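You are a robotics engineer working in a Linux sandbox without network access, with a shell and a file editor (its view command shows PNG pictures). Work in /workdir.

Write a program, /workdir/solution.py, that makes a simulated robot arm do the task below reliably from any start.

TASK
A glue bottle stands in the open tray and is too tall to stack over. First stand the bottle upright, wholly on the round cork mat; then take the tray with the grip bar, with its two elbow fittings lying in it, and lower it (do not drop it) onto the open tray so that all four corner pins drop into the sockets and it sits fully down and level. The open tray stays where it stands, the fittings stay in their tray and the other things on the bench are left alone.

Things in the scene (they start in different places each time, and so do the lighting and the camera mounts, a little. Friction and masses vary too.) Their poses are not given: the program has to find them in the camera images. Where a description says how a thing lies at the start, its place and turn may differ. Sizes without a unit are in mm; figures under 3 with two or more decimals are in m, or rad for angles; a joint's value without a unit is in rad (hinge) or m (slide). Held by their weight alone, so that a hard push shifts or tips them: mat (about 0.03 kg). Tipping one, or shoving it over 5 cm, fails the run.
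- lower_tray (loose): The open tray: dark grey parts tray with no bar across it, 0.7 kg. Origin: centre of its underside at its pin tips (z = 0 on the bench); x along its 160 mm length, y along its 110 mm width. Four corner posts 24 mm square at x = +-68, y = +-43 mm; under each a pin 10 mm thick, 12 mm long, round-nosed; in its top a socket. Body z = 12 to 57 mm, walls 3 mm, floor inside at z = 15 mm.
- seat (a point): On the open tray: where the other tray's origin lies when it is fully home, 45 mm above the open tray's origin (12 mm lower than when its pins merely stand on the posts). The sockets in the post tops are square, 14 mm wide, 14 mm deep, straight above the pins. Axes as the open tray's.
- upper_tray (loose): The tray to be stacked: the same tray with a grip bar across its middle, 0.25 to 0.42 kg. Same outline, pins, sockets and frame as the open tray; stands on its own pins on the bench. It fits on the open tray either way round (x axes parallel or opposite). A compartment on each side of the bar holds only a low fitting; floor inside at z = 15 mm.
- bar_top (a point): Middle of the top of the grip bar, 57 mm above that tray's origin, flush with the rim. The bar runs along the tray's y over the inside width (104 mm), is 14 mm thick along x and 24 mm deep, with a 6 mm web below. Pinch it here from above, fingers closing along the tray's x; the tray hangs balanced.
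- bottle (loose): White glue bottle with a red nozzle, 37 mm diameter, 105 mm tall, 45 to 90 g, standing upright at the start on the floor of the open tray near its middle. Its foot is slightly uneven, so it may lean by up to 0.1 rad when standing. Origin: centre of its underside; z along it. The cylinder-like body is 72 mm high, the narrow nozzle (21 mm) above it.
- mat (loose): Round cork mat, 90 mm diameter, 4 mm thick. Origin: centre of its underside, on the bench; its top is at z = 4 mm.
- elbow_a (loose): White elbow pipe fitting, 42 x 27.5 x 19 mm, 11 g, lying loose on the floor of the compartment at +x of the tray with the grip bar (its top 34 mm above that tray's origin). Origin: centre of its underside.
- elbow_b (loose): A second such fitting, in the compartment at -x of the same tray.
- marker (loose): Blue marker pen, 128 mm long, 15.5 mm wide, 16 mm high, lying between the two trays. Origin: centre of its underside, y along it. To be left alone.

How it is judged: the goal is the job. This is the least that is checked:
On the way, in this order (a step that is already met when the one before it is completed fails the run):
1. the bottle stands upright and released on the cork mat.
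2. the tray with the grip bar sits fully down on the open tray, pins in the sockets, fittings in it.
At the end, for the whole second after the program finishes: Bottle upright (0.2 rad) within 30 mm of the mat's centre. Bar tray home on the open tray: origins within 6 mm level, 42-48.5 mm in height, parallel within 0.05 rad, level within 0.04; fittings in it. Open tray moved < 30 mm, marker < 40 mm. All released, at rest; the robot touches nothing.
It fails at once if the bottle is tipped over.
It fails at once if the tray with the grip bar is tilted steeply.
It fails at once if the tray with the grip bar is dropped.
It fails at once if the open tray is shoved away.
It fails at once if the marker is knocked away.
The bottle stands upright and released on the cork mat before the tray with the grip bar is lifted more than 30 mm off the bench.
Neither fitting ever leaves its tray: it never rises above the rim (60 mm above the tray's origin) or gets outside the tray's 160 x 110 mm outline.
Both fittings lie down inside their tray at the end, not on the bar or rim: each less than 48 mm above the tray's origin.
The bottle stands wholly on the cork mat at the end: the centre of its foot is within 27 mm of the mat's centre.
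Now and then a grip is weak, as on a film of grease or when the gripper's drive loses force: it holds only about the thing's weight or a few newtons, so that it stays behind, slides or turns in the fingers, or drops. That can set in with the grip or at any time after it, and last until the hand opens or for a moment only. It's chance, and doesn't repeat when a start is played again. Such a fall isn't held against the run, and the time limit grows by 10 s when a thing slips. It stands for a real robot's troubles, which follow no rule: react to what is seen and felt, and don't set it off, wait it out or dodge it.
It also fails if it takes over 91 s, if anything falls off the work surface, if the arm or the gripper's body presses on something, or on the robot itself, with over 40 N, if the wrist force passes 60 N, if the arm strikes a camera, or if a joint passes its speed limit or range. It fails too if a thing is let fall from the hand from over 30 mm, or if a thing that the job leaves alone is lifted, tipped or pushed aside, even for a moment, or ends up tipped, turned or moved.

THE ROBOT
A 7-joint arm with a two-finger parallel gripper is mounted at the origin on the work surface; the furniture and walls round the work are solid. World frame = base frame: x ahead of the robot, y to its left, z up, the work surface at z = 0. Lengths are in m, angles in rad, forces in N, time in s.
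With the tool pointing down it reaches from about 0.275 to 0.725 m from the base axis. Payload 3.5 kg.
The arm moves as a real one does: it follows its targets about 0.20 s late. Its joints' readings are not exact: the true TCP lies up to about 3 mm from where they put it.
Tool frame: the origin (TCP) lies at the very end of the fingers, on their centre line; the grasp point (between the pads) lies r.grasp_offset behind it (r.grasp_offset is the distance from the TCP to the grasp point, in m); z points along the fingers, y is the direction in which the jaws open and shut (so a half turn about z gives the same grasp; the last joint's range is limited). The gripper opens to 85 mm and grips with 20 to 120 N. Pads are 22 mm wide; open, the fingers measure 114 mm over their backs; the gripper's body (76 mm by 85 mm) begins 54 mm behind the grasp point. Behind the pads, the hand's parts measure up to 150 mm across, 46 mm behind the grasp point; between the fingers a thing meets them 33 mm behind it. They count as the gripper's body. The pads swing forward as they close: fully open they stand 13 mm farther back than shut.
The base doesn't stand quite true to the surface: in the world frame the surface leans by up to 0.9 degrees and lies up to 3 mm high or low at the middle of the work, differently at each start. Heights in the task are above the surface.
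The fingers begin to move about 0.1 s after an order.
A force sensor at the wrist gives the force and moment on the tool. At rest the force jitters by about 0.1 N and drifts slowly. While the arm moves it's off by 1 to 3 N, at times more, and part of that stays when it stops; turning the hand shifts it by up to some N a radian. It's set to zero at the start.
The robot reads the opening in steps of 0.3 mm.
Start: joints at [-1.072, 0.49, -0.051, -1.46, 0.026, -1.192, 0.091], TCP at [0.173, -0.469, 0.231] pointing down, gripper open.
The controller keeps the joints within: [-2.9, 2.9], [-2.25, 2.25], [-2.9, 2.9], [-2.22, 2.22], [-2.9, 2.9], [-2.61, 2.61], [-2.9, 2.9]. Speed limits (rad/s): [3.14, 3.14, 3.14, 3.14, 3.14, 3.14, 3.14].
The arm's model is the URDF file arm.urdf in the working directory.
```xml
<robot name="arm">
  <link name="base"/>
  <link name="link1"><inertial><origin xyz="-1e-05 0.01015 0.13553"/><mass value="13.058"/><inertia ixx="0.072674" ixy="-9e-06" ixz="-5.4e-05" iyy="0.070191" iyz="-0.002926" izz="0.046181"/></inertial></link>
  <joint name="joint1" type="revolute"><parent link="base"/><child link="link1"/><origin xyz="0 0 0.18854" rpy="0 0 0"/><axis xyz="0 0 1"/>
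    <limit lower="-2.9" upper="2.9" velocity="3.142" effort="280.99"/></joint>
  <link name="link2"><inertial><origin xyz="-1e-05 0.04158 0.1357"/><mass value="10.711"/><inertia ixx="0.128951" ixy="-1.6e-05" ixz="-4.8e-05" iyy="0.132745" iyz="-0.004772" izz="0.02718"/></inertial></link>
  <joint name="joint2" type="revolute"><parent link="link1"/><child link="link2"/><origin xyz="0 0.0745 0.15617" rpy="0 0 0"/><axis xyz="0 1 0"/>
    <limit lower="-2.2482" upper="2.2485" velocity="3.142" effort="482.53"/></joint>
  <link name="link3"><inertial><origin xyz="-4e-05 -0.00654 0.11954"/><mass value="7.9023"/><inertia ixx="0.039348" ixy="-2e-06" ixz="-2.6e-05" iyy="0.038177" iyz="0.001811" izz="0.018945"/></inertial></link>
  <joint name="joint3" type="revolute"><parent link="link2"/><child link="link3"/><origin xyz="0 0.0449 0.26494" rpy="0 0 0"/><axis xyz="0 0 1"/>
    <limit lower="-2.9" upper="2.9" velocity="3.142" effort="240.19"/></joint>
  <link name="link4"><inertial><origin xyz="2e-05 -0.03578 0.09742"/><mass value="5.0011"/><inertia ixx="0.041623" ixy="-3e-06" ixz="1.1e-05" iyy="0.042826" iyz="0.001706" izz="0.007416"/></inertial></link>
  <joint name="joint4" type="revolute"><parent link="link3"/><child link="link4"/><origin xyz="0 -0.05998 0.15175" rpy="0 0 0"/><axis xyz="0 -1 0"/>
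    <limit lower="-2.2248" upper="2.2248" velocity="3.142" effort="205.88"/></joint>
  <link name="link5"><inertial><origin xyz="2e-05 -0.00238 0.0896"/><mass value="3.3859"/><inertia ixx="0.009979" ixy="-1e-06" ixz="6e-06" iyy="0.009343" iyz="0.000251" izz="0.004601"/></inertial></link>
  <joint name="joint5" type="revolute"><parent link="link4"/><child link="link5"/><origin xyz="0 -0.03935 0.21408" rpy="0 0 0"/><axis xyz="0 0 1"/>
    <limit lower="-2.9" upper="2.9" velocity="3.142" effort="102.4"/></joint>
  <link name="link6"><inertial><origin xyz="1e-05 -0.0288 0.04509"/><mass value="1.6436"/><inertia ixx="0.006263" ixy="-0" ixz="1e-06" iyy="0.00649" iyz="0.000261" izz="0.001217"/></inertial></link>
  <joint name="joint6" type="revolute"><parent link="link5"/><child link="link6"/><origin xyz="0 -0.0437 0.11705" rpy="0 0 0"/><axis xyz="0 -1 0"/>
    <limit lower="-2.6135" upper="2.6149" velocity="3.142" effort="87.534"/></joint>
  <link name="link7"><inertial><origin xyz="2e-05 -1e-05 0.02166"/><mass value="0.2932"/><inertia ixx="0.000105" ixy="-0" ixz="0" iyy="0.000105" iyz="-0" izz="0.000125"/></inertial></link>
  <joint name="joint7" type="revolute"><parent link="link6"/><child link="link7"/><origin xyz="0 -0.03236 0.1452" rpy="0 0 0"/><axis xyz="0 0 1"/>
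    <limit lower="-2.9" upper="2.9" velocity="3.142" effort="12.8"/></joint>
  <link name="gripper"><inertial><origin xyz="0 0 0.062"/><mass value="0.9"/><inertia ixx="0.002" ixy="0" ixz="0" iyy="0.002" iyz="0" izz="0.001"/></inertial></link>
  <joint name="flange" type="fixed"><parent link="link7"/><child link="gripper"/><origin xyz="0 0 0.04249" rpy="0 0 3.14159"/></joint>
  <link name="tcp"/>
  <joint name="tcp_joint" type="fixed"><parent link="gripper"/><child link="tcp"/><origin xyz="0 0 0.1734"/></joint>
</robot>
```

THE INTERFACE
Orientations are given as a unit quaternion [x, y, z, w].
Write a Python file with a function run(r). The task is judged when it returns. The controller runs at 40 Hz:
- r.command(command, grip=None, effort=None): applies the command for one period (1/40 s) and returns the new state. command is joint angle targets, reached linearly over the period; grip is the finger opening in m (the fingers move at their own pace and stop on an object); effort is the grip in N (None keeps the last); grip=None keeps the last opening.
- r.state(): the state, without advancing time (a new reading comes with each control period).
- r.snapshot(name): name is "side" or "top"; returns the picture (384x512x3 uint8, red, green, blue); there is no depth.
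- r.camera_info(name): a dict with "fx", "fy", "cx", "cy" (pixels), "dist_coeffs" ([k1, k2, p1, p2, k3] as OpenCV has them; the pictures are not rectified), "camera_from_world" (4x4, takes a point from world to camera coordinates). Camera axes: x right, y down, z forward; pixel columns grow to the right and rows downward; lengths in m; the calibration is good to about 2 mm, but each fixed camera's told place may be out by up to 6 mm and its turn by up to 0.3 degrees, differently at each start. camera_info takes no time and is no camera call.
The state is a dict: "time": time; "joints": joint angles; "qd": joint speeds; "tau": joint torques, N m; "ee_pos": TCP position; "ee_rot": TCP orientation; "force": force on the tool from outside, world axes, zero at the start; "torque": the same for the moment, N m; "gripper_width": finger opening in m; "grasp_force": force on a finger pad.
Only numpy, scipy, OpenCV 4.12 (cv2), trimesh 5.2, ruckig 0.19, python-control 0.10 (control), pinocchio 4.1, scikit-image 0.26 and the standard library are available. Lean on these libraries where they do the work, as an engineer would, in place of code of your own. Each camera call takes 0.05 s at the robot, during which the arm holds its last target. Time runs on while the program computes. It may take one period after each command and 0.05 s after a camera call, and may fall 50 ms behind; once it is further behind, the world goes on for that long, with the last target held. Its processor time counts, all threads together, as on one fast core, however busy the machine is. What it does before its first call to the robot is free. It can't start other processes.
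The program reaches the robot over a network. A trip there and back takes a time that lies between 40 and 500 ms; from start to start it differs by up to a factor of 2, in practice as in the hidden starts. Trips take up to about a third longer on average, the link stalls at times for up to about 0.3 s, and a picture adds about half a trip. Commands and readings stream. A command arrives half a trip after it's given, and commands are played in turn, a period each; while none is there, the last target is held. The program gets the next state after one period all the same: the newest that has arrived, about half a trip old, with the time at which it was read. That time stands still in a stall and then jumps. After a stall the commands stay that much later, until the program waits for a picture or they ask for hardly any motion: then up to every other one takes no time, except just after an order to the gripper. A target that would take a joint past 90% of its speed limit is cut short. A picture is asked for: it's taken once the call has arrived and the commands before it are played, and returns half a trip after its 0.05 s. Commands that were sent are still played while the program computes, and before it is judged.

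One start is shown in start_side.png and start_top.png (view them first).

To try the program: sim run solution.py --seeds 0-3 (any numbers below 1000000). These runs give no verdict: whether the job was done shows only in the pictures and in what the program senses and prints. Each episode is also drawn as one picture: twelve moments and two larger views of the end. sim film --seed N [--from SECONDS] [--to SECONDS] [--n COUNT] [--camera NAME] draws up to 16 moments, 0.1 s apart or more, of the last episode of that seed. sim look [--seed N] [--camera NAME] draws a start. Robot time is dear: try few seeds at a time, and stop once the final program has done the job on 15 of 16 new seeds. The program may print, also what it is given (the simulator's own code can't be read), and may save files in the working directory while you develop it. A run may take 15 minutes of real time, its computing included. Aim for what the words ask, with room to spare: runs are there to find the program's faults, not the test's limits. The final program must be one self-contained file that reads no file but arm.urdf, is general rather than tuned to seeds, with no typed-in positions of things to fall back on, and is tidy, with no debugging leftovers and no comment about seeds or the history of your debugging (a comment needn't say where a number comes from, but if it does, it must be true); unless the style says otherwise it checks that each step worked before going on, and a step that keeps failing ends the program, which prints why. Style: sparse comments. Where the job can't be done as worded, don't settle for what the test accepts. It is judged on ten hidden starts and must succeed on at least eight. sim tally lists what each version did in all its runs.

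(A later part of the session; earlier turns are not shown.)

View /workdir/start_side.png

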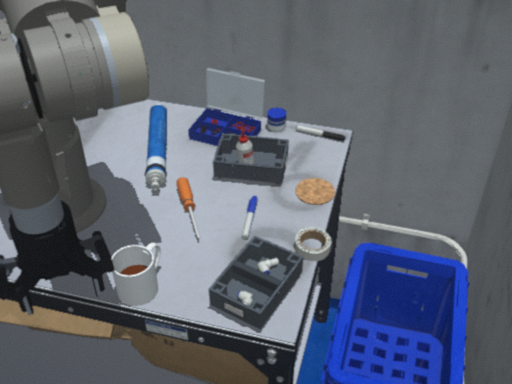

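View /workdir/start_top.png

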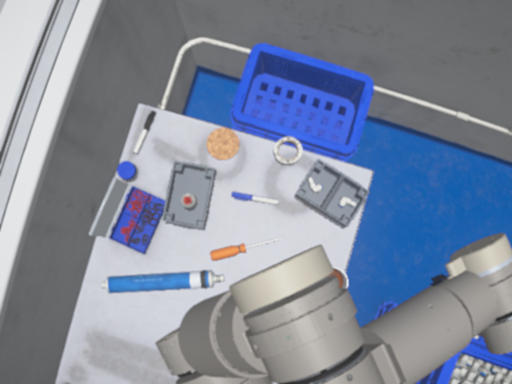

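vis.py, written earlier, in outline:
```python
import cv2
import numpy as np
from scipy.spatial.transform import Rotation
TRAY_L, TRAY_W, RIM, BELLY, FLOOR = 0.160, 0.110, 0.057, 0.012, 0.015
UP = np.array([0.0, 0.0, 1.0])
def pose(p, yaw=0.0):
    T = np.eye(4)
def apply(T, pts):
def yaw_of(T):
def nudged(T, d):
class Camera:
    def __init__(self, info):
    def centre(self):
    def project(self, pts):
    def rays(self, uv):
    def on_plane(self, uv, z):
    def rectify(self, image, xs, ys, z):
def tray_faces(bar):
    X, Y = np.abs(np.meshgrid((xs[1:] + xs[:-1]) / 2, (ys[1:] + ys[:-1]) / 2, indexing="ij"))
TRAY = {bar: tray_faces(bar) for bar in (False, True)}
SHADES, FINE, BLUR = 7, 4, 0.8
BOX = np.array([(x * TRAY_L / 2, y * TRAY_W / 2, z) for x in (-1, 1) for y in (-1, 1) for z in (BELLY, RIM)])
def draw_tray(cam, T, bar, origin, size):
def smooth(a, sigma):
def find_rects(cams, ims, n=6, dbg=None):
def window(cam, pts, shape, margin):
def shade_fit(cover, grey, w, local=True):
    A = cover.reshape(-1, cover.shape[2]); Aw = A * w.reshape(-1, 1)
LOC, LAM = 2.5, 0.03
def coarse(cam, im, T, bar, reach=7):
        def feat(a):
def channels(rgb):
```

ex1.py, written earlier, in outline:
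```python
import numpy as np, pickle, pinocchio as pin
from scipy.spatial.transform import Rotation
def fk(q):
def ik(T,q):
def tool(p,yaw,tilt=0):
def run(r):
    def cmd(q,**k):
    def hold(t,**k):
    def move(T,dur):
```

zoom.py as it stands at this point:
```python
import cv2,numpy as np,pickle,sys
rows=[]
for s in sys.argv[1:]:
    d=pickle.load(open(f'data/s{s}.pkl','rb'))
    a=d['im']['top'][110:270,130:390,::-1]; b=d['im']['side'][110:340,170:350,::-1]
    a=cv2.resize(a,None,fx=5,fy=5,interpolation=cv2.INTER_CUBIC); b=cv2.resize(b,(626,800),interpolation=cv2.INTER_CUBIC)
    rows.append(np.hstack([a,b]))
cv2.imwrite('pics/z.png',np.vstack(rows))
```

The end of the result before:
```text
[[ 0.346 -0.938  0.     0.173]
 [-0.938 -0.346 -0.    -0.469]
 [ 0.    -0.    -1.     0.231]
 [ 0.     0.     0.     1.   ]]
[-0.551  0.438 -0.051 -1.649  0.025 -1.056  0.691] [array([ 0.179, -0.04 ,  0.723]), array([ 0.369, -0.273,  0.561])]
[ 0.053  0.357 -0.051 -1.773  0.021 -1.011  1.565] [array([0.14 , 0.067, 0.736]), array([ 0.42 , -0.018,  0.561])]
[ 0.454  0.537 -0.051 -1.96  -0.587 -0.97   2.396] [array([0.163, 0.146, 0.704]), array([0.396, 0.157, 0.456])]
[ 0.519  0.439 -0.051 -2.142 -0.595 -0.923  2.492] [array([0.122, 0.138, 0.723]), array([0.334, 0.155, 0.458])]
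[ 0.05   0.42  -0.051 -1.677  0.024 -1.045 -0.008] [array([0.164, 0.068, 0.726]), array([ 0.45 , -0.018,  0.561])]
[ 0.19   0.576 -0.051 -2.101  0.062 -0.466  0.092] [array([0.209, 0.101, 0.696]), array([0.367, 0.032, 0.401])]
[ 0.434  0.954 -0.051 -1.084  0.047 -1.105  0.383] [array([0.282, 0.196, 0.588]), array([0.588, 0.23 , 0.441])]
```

```bash
cd /workdir; sim run ex1.py --seeds 1; cat > v1.py <<'E'
import pickle,numpy as np,cv2
from vis import *
from ex1 import fk
np.set_printoptions(precision=4,suppress=True,linewidth=200)
log,pics,info=pickle.load(open('ex1.pkl','rb'))
for i in range(0,len(log),8):
    q,s=log[i]; print(i,round(s['time'],3),(fk(q)[:3,3]-s['ee_pos'])*1000,s['force'].round(2),s['torque'].round(3),round(s['gripper_width'],4),s['grasp_force'], np.abs(fk(s['joints'])[:3,3]-s['ee_pos']).max().round(5))
cv2.imwrite('pics/z.png',np.vstack([np.hstack([p[1][n][:,:,::-1] for p in pics[1:]]) for n in ('side','top')]))
t=[]
for n in ('side','top'):
    row=[]
    for s,im in pics[2:]:
        c=Camera(info[n]); u,v=c.project(s['ee_pos']).astype(int)
        row.append(cv2.resize(im[n][v-55:v+35,u-45:u+45,::-1],None,fx=7,fy=7,interpolation=cv2.INTER_CUBIC))
    t.append(np.hstack(row))
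cv2.imwrite('pics/z2.png',np.vstack(t))
E
python3 v1.py
```

View /workdir/pics/z.png

View /workdir/pics/z2.png

```text
seed 1: ran (11.91 s)
  peaks (forces smoothed over 0.04 s; joint_speed as a share of its limit): {'wrist_N': 0.77, 'joint_speed': 0.37}
seed 1 drawn, picture: /workdir/pics/film_33_1.png
1 run
0 0.408 [ 0.0659  0.0639 -0.0725] [-0.17  0.02  0.27] [-0.004 -0.001  0.006] 0.0855 0.0 0.0
8 0.583 [ 1.6265  2.6861 -0.2246] [-0.16  0.07  0.15] [0.003 0.013 0.003] 0.0855 0.0 0.0
16 0.825 [ 9.7232 14.3043  0.1426] [-0.59 -0.02  0.18] [-0.014  0.019  0.021] 0.0855 0.0 0.0
24 1.017 [21.9846 35.3395 -0.6797] [-0.34 -0.76  0.56] [-0.036  0.02  -0.015] 0.0855 0.0 0.0
32 1.2 [36.6309 61.414  -3.4519] [-0.32 -0.3  -0.19] [-0.05   0.029 -0.002] 0.0855 0.0 0.0
40 1.408 [48.442  82.378  -5.0637] [ 0.54 -0.13 -0.09] [-0.046  0.03   0.006] 0.0855 0.0 0.0
48 1.592 [ 59.5045 101.9748  -6.653 ] [-1.39  1.49 -0.99] [-0.03   0.034  0.008] 0.0855 0.0 0.0
56 1.808 [ 62.2429 107.4469  -7.3552] [-0.73  1.15  1.34] [-0.005  0.007  0.009] 0.0855 0.0 0.0
64 2.025 [57.0806 99.1496 -7.0495] [-0.61 -0.09 -0.52] [0.001 0.012 0.003] 0.0855 0.0 0.0
72 2.217 [50.3545 87.5694 -6.5192] [ 1.32  0.52 -1.53] [ 0.013 -0.018 -0.002] 0.0855 0.0 0.0
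80 2.408 [40.6504 67.3316 -5.3699] [ 0.13 -0.49  0.82] [ 0.026  0.002 -0.004] 0.0855 0.0 0.0
88 2.608 [25.2652 41.4237 -3.7315] [-0.2   0.76  1.31] [ 0.046  0.017 -0.017] 0.0855 0.0 0.0
96 2.817 [11.0118 16.9529 -2.0835] [-0.46  0.04  1.01] [ 0.025  0.006 -0.003] 0.0855 0.0 0.0
104 3.017 [ 3.1093  4.0799 -0.9527] [-0.04  0.17 -0.06] [ 0.02  -0.009  0.007] 0.0855 0.0 0.0
112 3.217 [ 0.8373  1.0279 -0.1862] [0.02 0.16 0.07] [-0.002  0.006 -0.009] 0.0855 0.0 0.0
120 3.4 [ 0.3258  0.5484 -0.1002] [-0.25  0.01  0.33] [-0.003  0.007 -0.016] 0.0855 0.0 0.0
128 3.608 [ 0.0672  0.0782 -0.0102] [-0.15  0.25  0.02] [ 0.025  0.013 -0.007] 0.0855 0.0 0.0
136 3.817 [ 0.0214 -0.0122  0.0077] [ 0.07  0.15 -0.1 ] [ 0.008 -0.008 -0.006] 0.0855 0.0 0.0
144 4.492 [-0.0056 -0.053  -0.1925] [-0.2   0.31 -0.07] [-0.006  0.008  0.014] 0.0855 0.0 0.0
152 4.692 [-0.0624  0.1235 -2.9166] [-0.14 -0.07 -0.17] [ 0.004 -0.004  0.005] 0.0855 0.0 0.0
160 4.9 [-1.2281  0.4391 -8.8935] [-0.18 -0.15  0.49] [0.018 0.012 0.008] 0.0855 0.0 0.0
168 5.083 [ -0.3261   0.1938 -14.1208] [-0.64  0.7   0.21] [ 0.077  0.02  -0.006] 0.0855 0.0 0.0
176 5.3 [ -0.184    0.6418 -16.6877] [-0.54 -0.68  0.76] [ 0.129  0.01  -0.004] 0.0855 0.0 0.0
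184 5.492 [  0.2682   0.2859 -14.9061] [0.04 0.23 0.32] [ 0.263  0.015 -0.017] 0.0855 0.0 0.0
192 5.7 [-0.5784 -0.9755 -8.5767] [-0.66  0.14 -0.26] [ 0.371  0.014 -0.021] 0.0855 0.0 0.0
200 5.9 [-1.009  -1.6662 -2.4896] [-0.73  0.89  0.02] [ 0.464  0.009 -0.011] 0.0855 0.0 0.0
208 6.1 [-0.9344 -1.4651  0.0226] [-0.32  0.6   0.42] [ 0.468  0.029 -0.022] 0.0855 0.0 0.0
216 6.292 [-0.6227 -0.6679 -0.105 ] [-0.37  0.46  0.31] [ 0.484  0.02  -0.018] 0.0855 0.0 0.0
224 6.5 [-0.3202 -0.3829 -0.0239] [-0.41  0.35  0.3 ] [ 0.475 -0.    -0.017] 0.0855 0.0 0.0
232 6.692 [-0.1725 -0.3724  0.0789] [-0.39  0.47  0.55] [ 0.47   0.006 -0.005] 0.0855 0.0 0.0
240 7.392 [-0.0263 -0.0591  0.0142] [-0.27  0.34  0.39] [ 0.475  0.008 -0.009] 0.0855 0.0 0.0
248 7.567 [-0.0269 -0.0577  0.0109] [-0.37  0.44  0.39] [ 0.477  0.003 -0.022] 0.0855 0.0 0.0
256 7.783 [-0.029  -0.0618  0.0117] [-0.26  0.31  0.36] [ 0.458  0.016 -0.023] 0.0591 0.0 0.0
264 7.975 [-0.0246 -0.0591  0.0157] [-0.14  0.38  0.4 ] [ 0.49   0.01  -0.006] 0.0296 0.0 0.0
272 8.167 [-0.0278 -0.0562  0.0122] [-0.21  0.42  0.43] [0.478 0.015 0.003] 0.0006 0.0 0.0
280 8.367 [-0.028  -0.0637  0.0142] [-0.31  0.36  0.54] [ 0.487  0.024 -0.007] 0.0 0.0 0.0
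288 9.083 [-0.0279 -0.0588  0.014 ] [-0.25  0.4   0.46] [ 0.473  0.018 -0.011] 0.0 0.0 0.0
296 9.283 [-0.0235 -0.0571  0.0162] [-0.16  0.48  0.44] [ 0.475  0.007 -0.015] 0.0 0.0 0.0
304 9.475 [-0.0257 -0.0573  0.0132] [-0.21  0.44  0.68] [ 0.472  0.008 -0.011] 0.027 0.0 0.0
312 9.692 [-0.0302 -0.0591  0.0138] [-0.12  0.44  0.48] [ 0.486  0.016 -0.017] 0.0401 0.0 0.0
320 9.892 [-0.0264 -0.0586  0.0127] [-0.08  0.34  0.54] [ 0.487  0.008 -0.019] 0.0401 0.0 0.0
```

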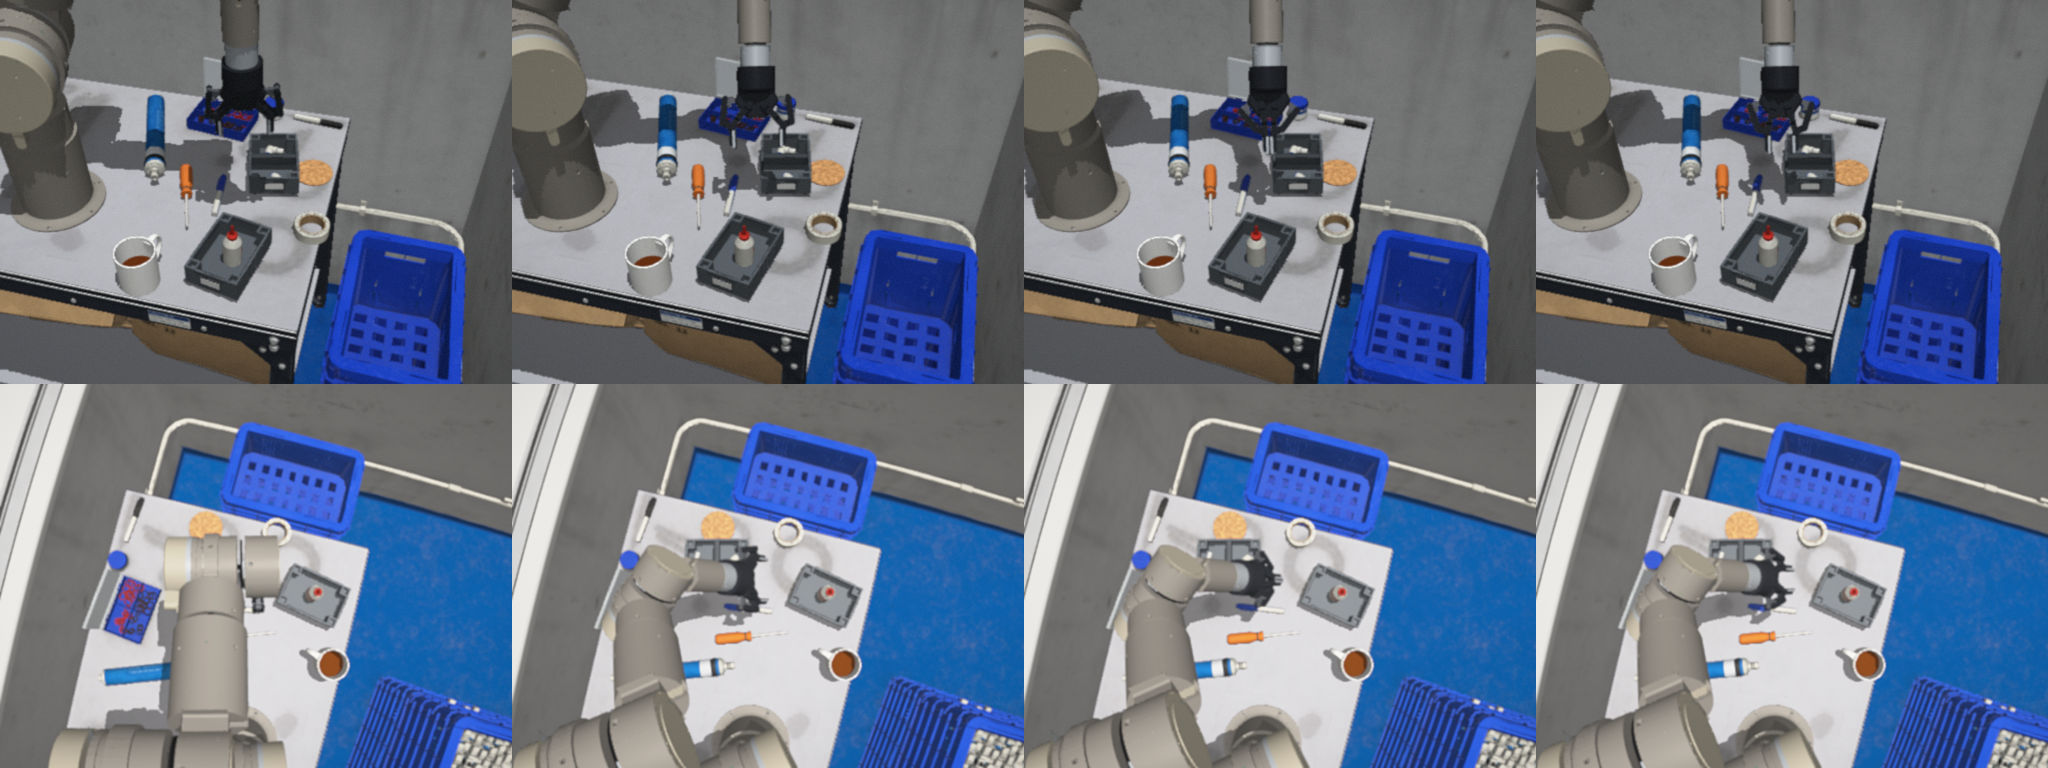

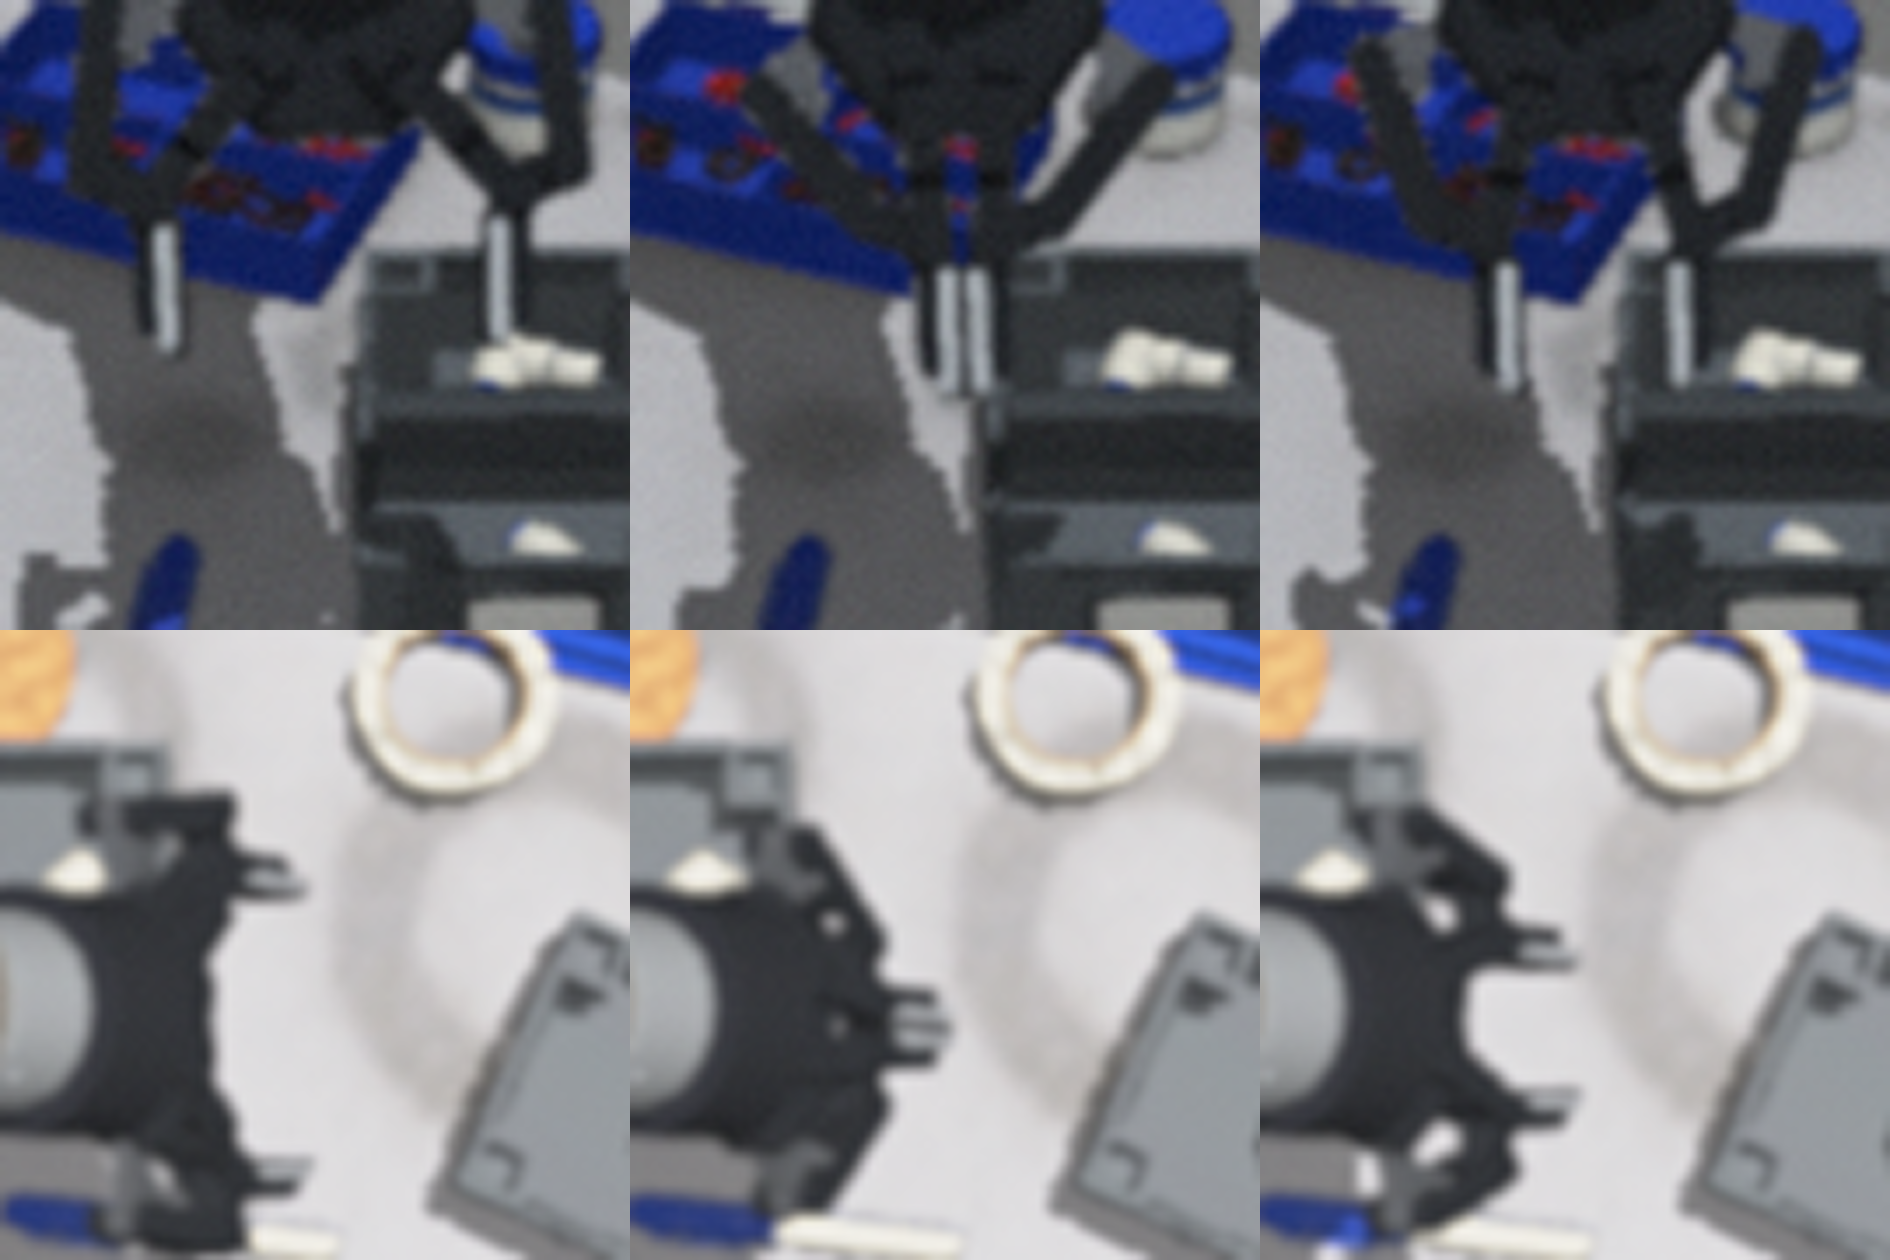

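```bash
cd /workdir; cat > part_vision.py <<'E'
"""Stand the glue bottle on the cork mat, then stack the bar tray on the open tray."""
import itertools

import cv2
import numpy as np
import pinocchio as pin
from scipy.optimize import least_squares
from scipy.spatial.transform import Rotation

cv2.setNumThreads(1)

DT = 1 / 40
UP = np.array([0.0, 0.0, 1.0])
TRAY_L, TRAY_W = 0.160, 0.110
BELLY, FLOOR, RIM, SEAT = 0.012, 0.015, 0.057, 0.045
BAR_WIDTH = 0.014
BOTTLE_WIDTH, BOTTLE_HEIGHT, CAP_HEIGHT = 0.037, 0.105, 0.083
MAT_RADIUS, MAT_TOP = 0.045, 0.004


class Failure(Exception):
    pass


# ---------------------------------------------------------------- geometry

def pose(p, yaw=0.0):
    T = np.eye(4)
    T[:3, :3] = Rotation.from_euler("z", yaw).as_matrix()
    T[:3, 3] = p
    return T


def apply(T, pts):
    return np.asarray(pts) @ T[:3, :3].T + T[:3, 3]


def yaw_of(T):
    return np.arctan2(T[1, 0], T[0, 0])


def half_turns_off(angle):
    return (angle + np.pi / 2) % np.pi - np.pi / 2


def nudged(T, d):
    """T shifted by d[:3] and turned about its own origin by d[3:], both in world axes."""
    out = T.copy()
    out[:3, 3] += d[:3]
    out[:3, :3] = pin.exp3(np.asarray(d[3:], float)) @ T[:3, :3]
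    return out


def difference(A, B):
    """The nudge that takes B to A."""
    return np.r_[A[:3, 3] - B[:3, 3], pin.log3(A[:3, :3] @ B[:3, :3].T)]


def corners(*ranges):
    return np.array(list(itertools.product(*ranges)), float)


class Camera:
    def __init__(self, info, blur):
        self.K = np.array([[info["fx"], 0, info["cx"]], [0, info["fy"], info["cy"]], [0, 0, 1]])
        self.dist = np.asarray(info["dist_coeffs"], float)
        self.told = np.linalg.inv(info["camera_from_world"])
        self.blur = blur
        self.correct(np.zeros(6))

    def correct(self, d):
        self.mount = nudged(self.told, d)
        self.eye = self.mount[:3, 3]

    def project(self, pts):
        p = (np.asarray(pts) - self.eye) @ self.mount[:3, :3]
        x, y = p[..., 0] / p[..., 2], p[..., 1] / p[..., 2]
        k1, k2, p1, p2, k3 = self.dist
        r2 = x * x + y * y
        gain = 1 + r2 * (k1 + r2 * (k2 + r2 * k3))
        u = x * gain + 2 * p1 * x * y + p2 * (r2 + 2 * x * x)
        v = y * gain + p1 * (r2 + 2 * y * y) + 2 * p2 * x * y
        return np.stack([u, v], -1) * np.diag(self.K)[:2] + self.K[:2, 2]

    def ray(self, uv):
        xy = cv2.undistortPoints(np.array([[uv]], float), self.K, self.dist)[0, 0]
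        d = self.mount[:3, :3] @ [*xy, 1]
        return d / np.linalg.norm(d)

    def at_height(self, uv, z):
        d = self.ray(uv)
        return self.eye + d * (z - self.eye[2]) / d[2]

    def rectify(self, image, xs, ys, z):
        X, Y = np.meshgrid(xs, ys)
        uv = self.project(np.stack([X, Y, np.full_like(X, z)], -1)).astype(np.float32)
        return cv2.remap(image, uv, None, cv2.INTER_LINEAR, borderMode=cv2.BORDER_REPLICATE)

    def window(self, pts, shape, margin):
        uv = self.project(pts)
        lo = np.maximum(np.floor(uv.min(0) - margin), 0).astype(int)
        hi = np.minimum(np.ceil(uv.max(0) + margin), shape[1::-1]).astype(int)
        return np.s_[lo[1]:hi[1], lo[0]:hi[0]]


# ---------------------------------------------------------------- shapes and their fitting

class Relief:
    """A solid of upright columns on a grid. Faces that look alike share a shade; 0 is background."""

    def __init__(self, xs, ys, base, height, top_shade, side_shade, brightness):
        self.xs, self.ys, self.brightness = xs, ys, np.float32(brightness)
        self.box = corners(xs[[0, -1]], ys[[0, -1]], (base, height.max()))
        around = np.pad(height, 1, constant_values=base)
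        faces = []
        for (i, j), z in np.ndenumerate(height):
            if z == base:
                continue
            c = [(xs[i], ys[j]), (xs[i + 1], ys[j]), (xs[i + 1], ys[j + 1]), (xs[i], ys[j + 1])]
            for k, (di, dj) in enumerate([(0, -1), (1, 0), (0, 1), (-1, 0)]):
                low, a, b = around[i + 1 + di, j + 1 + dj], c[k], c[(k + 1) % 4]
                if low < z:
                    quad = [(*a, low), (*b, low), (*b, z), (*a, z)]
                    faces.append((quad, (di, dj, 0), side_shade(i, j, di != 0, low == base), (i, j)))
            faces.append(([(*p, z) for p in c], UP, top_shade[i, j], (i, j)))
        self.quads, self.normals, self.shades, self.cells = map(np.array, zip(*faces))

    def paint(self, labels, cam, T, origin):
        eye = apply(np.linalg.inv(T), cam.eye)
        seen = np.flatnonzero(np.sum((eye - self.quads[:, 0]) * self.normals, 1) > 0)
        nearest = [np.searchsorted(self.xs, eye[0]) - 1, np.searchsorted(self.ys, eye[1]) - 1]
        seen = seen[np.argsort(-np.abs(self.cells[seen] - nearest).sum(1), kind="stable")]
        uv = (cam.project(apply(T, self.quads[seen])) - origin + 0.5) * FINE - 0.5
        for quad, shade in zip(np.round(uv * 16).astype(np.int32), self.shades[seen].tolist()):
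            cv2.fillConvexPoly(labels, quad, shade, shift=4)


def cell_centres(xs, ys):
    return np.meshgrid((xs[1:] + xs[:-1]) / 2, (ys[1:] + ys[:-1]) / 2, indexing="ij")


def mirrored(mm):
    return np.r_[-np.array(mm[::-1]), mm] / 1000


def tray_shape(bar):
    xs, ys = mirrored([7, 56, 61, 75, 77, 80]), mirrored([31, 36, 50, 52, 55])
    X, Y = np.abs(cell_centres(xs, ys))
    height = np.full(X.shape, FLOOR)
    height[(X > 0.077) | (Y > 0.052) | (X > 0.056) & (Y > 0.031) | bar & (X < 0.007)] = RIM
    height[(abs(X - 0.068) < 0.007) & (abs(Y - 0.043) < 0.007)] = RIM - 0.014
    return Relief(xs, ys, BELLY, height, np.where(height == RIM, 1, 2),
                  lambda i, j, end, outer: 3 + end + 2 * outer, [2.2, 1.3, 1.2, 0.8, 0.8, 0.8, 0.8])


def finger_shape():
    """The finger ends, 40 mm open: x towards the hand, y along the jaws, z across the pads."""
    xs, ys = np.array([1.5, 7.5, 39, 52]) / 1000, mirrored([20, 21.3, 27.7, 34.5])
    X, Y = np.abs(cell_centres(xs, ys))
    height = np.where(Y > 0.0277, 0.0075, 0.011)
    height[X > 0.039] = 0.0125
    height[(Y < 0.02) | (Y > 0.0277) & (X < 0.0075)] = -0.011
    pad = (X < 0.039) & (Y > 0.0213) & (Y < 0.0277)
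    return Relief(xs, ys, -0.011, height, np.where(pad, 2, 1),
                  lambda i, j, end, outer: 3 if pad[i, j] else 1, [1.2, 0.35, 1.8, 1.0])


FINE = 5
OPEN_TRAY, BAR_TRAY, FINGERS = tray_shape(False), tray_shape(True), finger_shape()


def smooth(a, sigma):
    return cv2.GaussianBlur(a, (0, 0), sigma)


def grown(mask):
    return cv2.dilate(mask.astype(np.uint8), np.ones((3, 3), np.uint8)) > 0


class View:
    """The patch of one picture around a shape, to be compared with drawings of that shape."""

    def __init__(self, cam, image, shape, T, margin=6, under=None, hidden=(), channels=("grey", "tint")):
        self.cam, self.shape, self.under = cam, shape, under
        roi = cam.window(apply(T, shape.box), image.shape, margin)
        self.origin = np.array([roi[1].start, roi[0].start])
        rgb = image[roi].astype(np.float32)
        self.grey = grey = rgb.mean(2)
        self.size = grey.shape[::-1]
        blocked = np.zeros(grey.shape, np.uint8)
        for pts in hidden:
            cv2.fillConvexPoly(blocked, cv2.convexHull(np.int32(np.round(cam.project(pts) - self.origin))), 1)
        self.blocked = blocked = blocked > 0
        coloured = np.ptp(rgb, axis=2) > 0.2 * rgb.max(2) + 8
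        if shape is not FINGERS:
            inside = self.draw(T)[..., 0] < 0.02
            blocked = blocked | grown(inside & (coloured | (grey > 1.35 * np.percentile(grey[inside], 75))))
        self.layers = []
        if "grey" in channels:
            self.layers.append(dict(data=grey, usable=~blocked, noise=3.0, shadowed=True))
        if "tint" in channels:
            # The trays are greener than the bench, in shadow or not.
            bench = np.median(rgb[~coloured & (grey >= np.percentile(grey[~coloured], 70))], 0)
            tint = rgb @ (np.float32([-0.75, 1, -0.25]) * bench.mean() / bench)
            self.layers.append(dict(data=tint, usable=~(blocked | grown(coloured)), noise=1.2, shadowed=False))
        for layer in self.layers:
            layer["weight"] = layer["usable"].astype(np.float32)

    def draw(self, T):
        """How much of each pixel each shade covers."""
        labels = np.zeros((self.size[1] * FINE, self.size[0] * FINE), np.uint8)
        if self.under is not None:
            OPEN_TRAY.paint(labels, self.cam, self.under, self.origin)
        self.shape.paint(labels, self.cam, T, self.origin)
        cover = [cv2.resize((labels == k).view(np.uint8) * np.uint8(255), self.size, interpolation=cv2.INTER_AREA)
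                 for k in range(len(self.shape.brightness))]
        return smooth(np.dstack(cover).astype(np.float32) / 255, self.cam.blur)

    def edge_match(self, T, reach=0):
        """How well the drawn edges match the picture, for each shift of up to reach pixels."""
        def edges(a):
            g = np.dstack(np.gradient(np.log(a)))
            return (g / np.sqrt(np.sum(g * g, 2, keepdims=True) + 0.04 ** 2)).astype(np.float32)
        drawn = edges(self.draw(T) @ self.shape.brightness) * ~self.blocked[..., None]
        drawn = drawn[reach:self.size[1] - reach, reach:self.size[0] - reach]
        return cv2.matchTemplate(edges(self.grey + 10), drawn, cv2.TM_CCORR) / (np.sum(drawn ** 2) + 1)

    def normal_equations(self, T, steps):
        cover = self.draw(T)
        slopes = [(self.draw(nudged(T, s)) - self.draw(nudged(T, -s))) / 2 for s in steps]
        outline = np.minimum(1, 8 * cover[..., 0] * (1 - cover[..., 0]))
        H, g = 0, 0
        for layer in self.layers:
            levels = shade_levels(cover, layer["data"], layer["weight"], layer["shadowed"])
            model = np.sum(cover * levels, 2)
            error = layer["data"] - model
            contrast = np.hypot(*np.gradient(model))
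            variance = layer["noise"] ** 2 + (0.3 * contrast) ** 2
            layer["weight"] = layer["usable"] / (1 + error ** 2 / (4 * variance))
            if layer["shadowed"]:
                variance = variance + (0.8 * outline * contrast) ** 2
            J = np.stack([np.sum(s * levels, 2).ravel() for s in slopes], 1)
            JW = J.T * (layer["weight"] / variance).ravel()
            H, g = H + JW @ J, g + JW @ error.ravel()
        return H, g


def shade_levels(cover, data, weight, local):
    """The value of each shade that best explains the picture; with local, varying across it."""
    A = cover.reshape(-1, cover.shape[2])
    AW = A.T * weight.ravel()
    level = np.linalg.solve(AW @ A + 0.5 * np.eye(len(AW)), AW @ data.ravel() + 0.5 * np.median(data))
    levels = np.broadcast_to(level.astype(np.float32), cover.shape).copy()
    if local:
        share = cover ** 2 * weight[..., None]
        support = smooth(share, 2.5) + 0.03
        for _ in range(3):
            levels += smooth(share * (data - np.sum(cover * levels, 2))[..., None], 2.5) / support
    return levels


SHIFT = np.eye(6)[:3] * 0.001
TURN = np.eye(6)[3:] * 0.012
ON_PLANE = np.array([SHIFT[0], SHIFT[1], TURN[2]])
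ANY_WAY = np.vstack([SHIFT, TURN])


def snap_to_edges(cam, image, shape, T, reach, turns=(0,), **options):
    """Slide the pose at its height to where its edges match the picture best."""
    view = View(cam, image, shape, T, reach + 4, channels=(), **options)
    best = (-np.inf, T)
    for turn in turns:
        trial = nudged(T, [0, 0, 0, 0, 0, turn])
        score = view.edge_match(trial, reach)
        j, i = np.unravel_index(score.argmax(), score.shape)
        if score[j, i] > best[0]:
            mid = apply(trial, shape.box.mean(0))
            trial[:3, 3] += cam.at_height(cam.project(mid) + [i - reach, j - reach], mid[2]) - mid
            best = (score[j, i], trial)
    return best


def refine(views, T, steps, rounds=8):
    """Robust Gauss-Newton fit of a pose to the views, moving only along the given steps."""
    for _ in range(rounds):
        H, g = map(sum, zip(*(view.normal_equations(T, steps) for view in views)))
        d = np.clip(1.4 * np.linalg.solve(H + 0.3 * np.eye(len(steps)), g), -3, 3)
        T = nudged(T, d @ steps)
        if np.abs(d).max() < 0.08:
            break
    return T


# ---------------------------------------------------------------- searching the pictures

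GRID = 0.004
XS, YS = np.arange(0.18, 0.80, GRID), np.arange(-0.48, 0.48, GRID)


def tray_outlines(cams, images, z, count):
    """Poses at height z whose rims lie along edges and enclose grey, in both pictures."""
    gradients, greyness = [], 1
    for name, cam in cams.items():
        rgb = cam.rectify(images[name], XS, YS, z + RIM).astype(np.float32)
        gradients.append(np.gradient(smooth(np.log(rgb.mean(2) + 10), 0.6)))
        greyness = greyness * (np.ptp(rgb, axis=2) < 0.25 * rgb.max(2) + 8)
    greyness = smooth(greyness.astype(np.float32), 0.035 / GRID)
    best, best_yaw = np.zeros_like(greyness), np.zeros_like(greyness)
    for yaw in np.radians(np.arange(0, 180, 3)):
        ex, ey = pose(0, yaw)[:2, :2].T.astype(np.float32)
        score = 0
        for normal, along, gap, length in ((ex, ey, TRAY_L, TRAY_W), (ey, ex, TRAY_W, TRAY_L)):
            sides = np.zeros((53, 53), np.float32)
            ends = np.int32(16 * (26 + corners((-gap, gap), (-length, length)) @ [normal, along] / 2 / GRID))
            cv2.polylines(sides, ends.reshape(2, 2, 2), False, 1.0, shift=4)
            for gy, gx in gradients:
                edge = abs(gx * normal[0] + gy * normal[1]) - 2 * abs(gx * along[0] + gy * along[1])
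                share = cv2.filter2D(np.clip(edge / 0.06, 0, 1), -1, sides / sides.sum(),
                                     borderType=cv2.BORDER_CONSTANT)
                score = score + np.sqrt(np.maximum(share, 0))
        best_yaw[score > best] = yaw
        best = np.maximum(best, score)
    best *= np.minimum(greyness / 0.8, 1)
    found = []
    for _ in range(count):
        j, i = np.unravel_index(best.argmax(), best.shape)
        found.append(pose([XS[i], YS[j], z], best_yaw[j, i]))
        cv2.circle(best, (int(i), int(j)), round(0.06 / GRID), 0, -1)
    return found


def find_mat(cam, image):
    step = GRID / 2
    xs, ys = np.arange(XS[0], XS[-1], step), np.arange(YS[0], YS[-1], step)
    red, green, blue = np.moveaxis(smooth(cam.rectify(image, xs, ys, MAT_TOP).astype(np.float32), 1), 2, 0)
    cork = (red - blue > 0.2 * red) & (green > 0.62 * red) & (green > 1.08 * blue) & (red > 50)
    radius = np.hypot(*np.mgrid[-30:31, -30:31]) * step
    disc = radius < MAT_RADIUS
    kernel = (disc * 1.0 - (~disc & (radius < 0.06))) / disc.sum()
    score = smooth(cv2.filter2D(cork.astype(np.float32), -1, kernel), 1)
    j, i = np.unravel_index(score.argmax(), score.shape)
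    if score[j, i] < 0.4:
        raise Failure("the cork mat is not in sight")
    return np.array([xs[i], ys[j], MAT_TOP])


def red_spots(image):
    red, green, blue = np.moveaxis(image.astype(np.float32), 2, 0)
    mask = (red > 1.9 * np.maximum(green, blue)) & (green - blue < 0.12 * red) & (red > 45)
    _, _, stats, centres = cv2.connectedComponentsWithStats(mask.astype(np.uint8))
    return [c for s, c in zip(stats[1:], centres[1:]) if 20 <= s[cv2.CC_STAT_AREA] <= 220]


def red_points(cams, images):
    """Red spots that both cameras see: (how far the two rays miss each other, where they meet)."""
    top, side = cams["top"], cams["side"]
    for a, b in itertools.product(red_spots(images["top"]), red_spots(images["side"])):
        u, v = top.ray(a), side.ray(b)
        s, t = np.linalg.lstsq(np.c_[u, -v], side.eye - top.eye, rcond=None)[0]
        yield np.linalg.norm(top.eye + s * u - side.eye - t * v), top.eye + s * u
E
cat > t4.py <<'E'
from part_vision import *
import pickle,time
np.set_printoptions(precision=2,suppress=True,linewidth=200)
def dbgview(v,T):
    cover=v.draw(T); L=v.layers[0]; m=(cover*shade_levels(cover,L['data'],L['weight'],L['shadowed'])).sum(2)
    return np.hstack([L['data'],m,128+2*(L['data']-m)*L['usable']])
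if __name__=='__main__':
  log,pics,info=pickle.load(open('ex1.pkl','rb'))
  cams={'side':Camera(info['side'],.65),'top':Camera(info['top'],.95)}
  s,im=pics[-1]; T=pose(s['ee_pos']); T[:3,:3]=Rotation.from_quat(s['ee_rot']).as_matrix()
  F=T.copy(); F[:3,:3]=np.c_[-T[:3,2],T[:3,1],T[:3,0]]; print(F,np.linalg.det(F))
  out=[]
  for n,c in cams.items():
    t=time.time()
    hid=[apply(F,corners((.047,.09),(-.07,.07),(.0125,.02)))]
    sc,G=snap_to_edges(c,im[n],FINGERS,F,8,hidden=hid)
    hid=[apply(G,corners((.047,.09),(-.07,.07),(.0125,.02)))]
    v=View(c,im[n],FINGERS,G,3,hidden=hid,channels=('grey',)); G2=refine([v],G,SHIFT[:2]); print(n,sc,difference(G,F)*1000,difference(G2,F)*1000,v.edge_match(G2),time.time()-t)
    o=np.zeros((50,150)); a=dbgview(v,G2); o[:a.shape[0],:a.shape[1]]=a; out.append(o)
  cv2.imwrite('pics/z.png',cv2.resize(np.clip(np.vstack(out),0,255).astype(np.uint8),None,fx=12,fy=12,interpolation=cv2.INTER_NEAREST))
  for s in range(30):
    d=pickle.load(open(f'data/s{s}.pkl','rb')); cams={'side':Camera(d['info']['side'],.65),'top':Camera(d['info']['top'],.95)}; im=d['im']
    t=time.time(); c=tray_outlines(cams,im,0,3); m=find_mat(cams['top'],im['top']); 
    sn=[[snap_to_edges(cams[n],im[n],OPEN_TRAY,T,7,(-.05,0,.05)) for n in cams] for T in c]
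    gap=[np.linalg.norm(np.maximum(np.abs(apply(np.linalg.inv(x[1][1]),m)[:2])-[.08,.055],0)) for x in sn[:2]]
    print(s,round(time.time()-t,2),np.array([[a[0] for a in b] for b in sn]).ravel(),m*1000,np.array(gap)*1000,[(round(a*1000),(p*1000).round()) for a,p in red_points(cams,im) if a<.02])
E
python3 t4.py
```

View /workdir/pics/z.png

```text
[[-0.   -1.    0.    0.42]
 [ 0.52 -0.   -0.85 -0.05]
 [ 0.85 -0.    0.52  0.16]
 [ 0.    0.    0.    1.  ]] 1.0000000000000002
side 0.6614541 [ 3.98 -0.15 -0.    0.    0.   -0.  ] [ 4.52 -1.64 -0.    0.    0.   -0.  ] [[0.67]] 0.011063098907470703
top 0.25826392 [-2.16  6.89  0.    0.    0.   -0.  ] [-3.11  8.81  0.    0.    0.   -0.  ] [[0.15]] 0.013230323791503906
0 0.48 [0.8  0.79 0.69 0.73 0.32 0.35] [526. 208.   4.] [297.92  69.91] [(7, array([422., 120., 104.])), (6, array([403., 281.,  26.])), (10, array([405., 291., -19.]))]
1 0.49 [0.89 0.67 0.78 0.83 0.24 0.32] [570.  84.   4.] [247.78  42.61] [(6, array([ 390., -199.,   84.])), (8, array([395., 290.,   4.]))]
2 0.48 [0.7  0.74 0.74 0.62 0.27 0.38] [502. 208.   4.] [324.64  73.5 ] [(2, array([456.,  54.,  99.])), (0, array([402., 282.,  23.]))]
3 0.49 [0.87 0.67 0.69 0.66 0.35 0.23] [570.  56.   4.] [263.26  72.1 ] [(4, array([470., 152.,  89.])), (7, array([397., 278.,   9.]))]
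4 0.5 [0.88 0.84 0.85 0.78 0.42 0.33] [568. 144.   4.] [ 74.03 306.93] [(2, array([488.,  48.,  91.]))]
5 0.5 [0.87 0.78 0.77 0.72 0.3  0.4 ] [576. 174.   4.] [386.88  59.83] [(1, array([ 414., -252.,   91.])), (1, array([397., 278.,  27.]))]
6 0.48 [0.87 0.74 0.92 0.67 0.39 0.36] [570.  60.   4.] [ 67.86 193.44] [(5, array([445.,  51., 103.]))]
7 0.49 [0.95 0.76 0.76 0.78 0.13 0.21] [572. 134.   4.] [237.75  66.83] [(5, array([ 415., -131.,   98.])), (11, array([ 418.,  364., -338.]))]
8 0.47 [0.84 0.77 0.84 0.73 0.25 0.36] [572.  44.   4.] [ 37.19 276.86] [(1, array([ 377., -231.,   89.]))]
9 0.49 [0.79 0.68 0.85 0.6  0.11 0.14] [570. 198.   4.] [ 70.86 289.54] [(11, array([ 425., -153.,   95.]))]
10 0.49 [0.82 0.68 0.65 0.74 0.16 0.18] [576.  84.   4.] [241.87  61.85] [(2, array([451.,  98., 101.]))]
11 0.48 [0.71 0.7  0.67 0.84 0.28 0.27] [538. 180.   4.] [346.56  72.9 ] [(10, array([491.,  36.,  95.]))]
12 0.49 [0.92 0.67 0.85 0.84 0.38 0.32] [582. 180.   4.] [354.05  81.23] [(6, array([477.,  90.,  94.]))]
13 0.49 [0.88 0.8  0.94 0.7  0.33 0.32] [526. 154.   4.] [ 60.49 304.83] [(7, array([477.,  42.,  95.]))]
14 0.51 [0.56 0.72 0.76 0.68 0.23 0.26] [576. 180.   4.] [383.84  84.32] [(2, array([ 416., -221.,   83.])), (1, array([395., 291.,   2.]))]
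15 0.49 [0.74 0.69 0.91 0.68 0.29 0.29] [546.  34.   4.] [ 65.96 218.01] [(2, array([446., 144.,  91.]))]
16 0.49 [0.76 0.78 0.95 0.77 0.34 0.31] [532. 106.   4.] [ 50.66 197.72] [(4, array([ 414., -149.,  322.])), (5, array([ 436., -176.,   98.])), (5, array([395., 276.,  16.])), (8, array([ 424.,  378., -460.]))]
17 0.49 [0.88 0.71 0.78 0.83 0.29 0.27] [564.  34.   4.] [ 91.14 174.7 ] [(16, array([418.,  12., 202.])), (1, array([427.,  16.,  88.]))]
18 0.48 [0.82 0.82 0.64 0.82 0.28 0.34] [512. 176.   4.] [ 67.64 302.35] [(3, array([ 404., -147.,  331.])), (4, array([ 429., -170.,   98.])), (4, array([399., 284.,  24.])), (6, array([ 440.,  403., -478.]))]
19 0.47 [0.77 0.77 0.84 0.84 0.2  0.17] [572.  46.   4.] [ 69.4  229.36] [(5, array([ 402., -196.,  349.])), (3, array([ 427., -234.,   86.]))]
20 0.48 [0.39 0.58 0.45 0.71 0.18 0.19] [522.  28.   4.] [181.31  55.29] [(4, array([395., 275.,   9.])), (3, array([ 388., -176.,   95.]))]
21 0.5 [0.87 0.43 0.71 0.61 0.35 0.22] [588. 186.   4.] [293.42  72.54] [(11, array([432., 137.,  91.]))]
22 0.49 [0.85 0.7  0.73 0.69 0.14 0.23] [568.  40.   4.] [146.6  65.6] [(1, array([ 441., -147.,   96.]))]
23 0.5 [0.76 0.76 0.64 0.6  0.29 0.14] [532. 178.   4.] [102.98 294.44] [(6, array([475.,  36.,  99.])), (7, array([400., 277.,  20.]))]
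24 0.51 [0.85 0.63 0.94 0.65 0.21 0.15] [514.  86.   4.] [293.02  44.18] [(8, array([ 421., -216.,  364.])), (3, array([ 450., -266.,   76.])), (3, array([393., 292.,   2.]))]
25 0.5 [0.82 0.81 0.71 0.68 0.24 0.42] [502. 206.   4.] [ 65.07 336.64] [(9, array([521.,  45., 104.]))]
26 0.5 [0.8  0.76 0.79 0.77 0.31 0.35] [502. 208.   4.] [ 64.96 335.87] [(3, array([484.,  77.,  84.])), (2, array([394., 286.,   6.]))]
27 0.5 [0.85 0.76 0.76 0.58 0.27 0.44] [580.  34.   4.] [ 85.05 159.31] [(7, array([ 418., -149.,  316.])), (3, array([ 439., -171.,  100.])), (0, array([400., 276.,  27.])), (9, array([ 429.,  378., -419.]))]
28 0.49 [0.92 0.59 0.75 0.7  0.37 0.22] [574.  58.   4.] [297.46  84.1 ] [(14, array([413., 117., 137.])), (0, array([418., 123.,  89.])), (1, array([396., 289.,  11.])), (18, array([400., 304., -50.]))]
29 0.52 [0.88 0.88 0.85 0.79 0.29 0.36] [574. 188.   4.] [ 72.69 351.81] [(4, array([511.,  64.,  95.]))]
```

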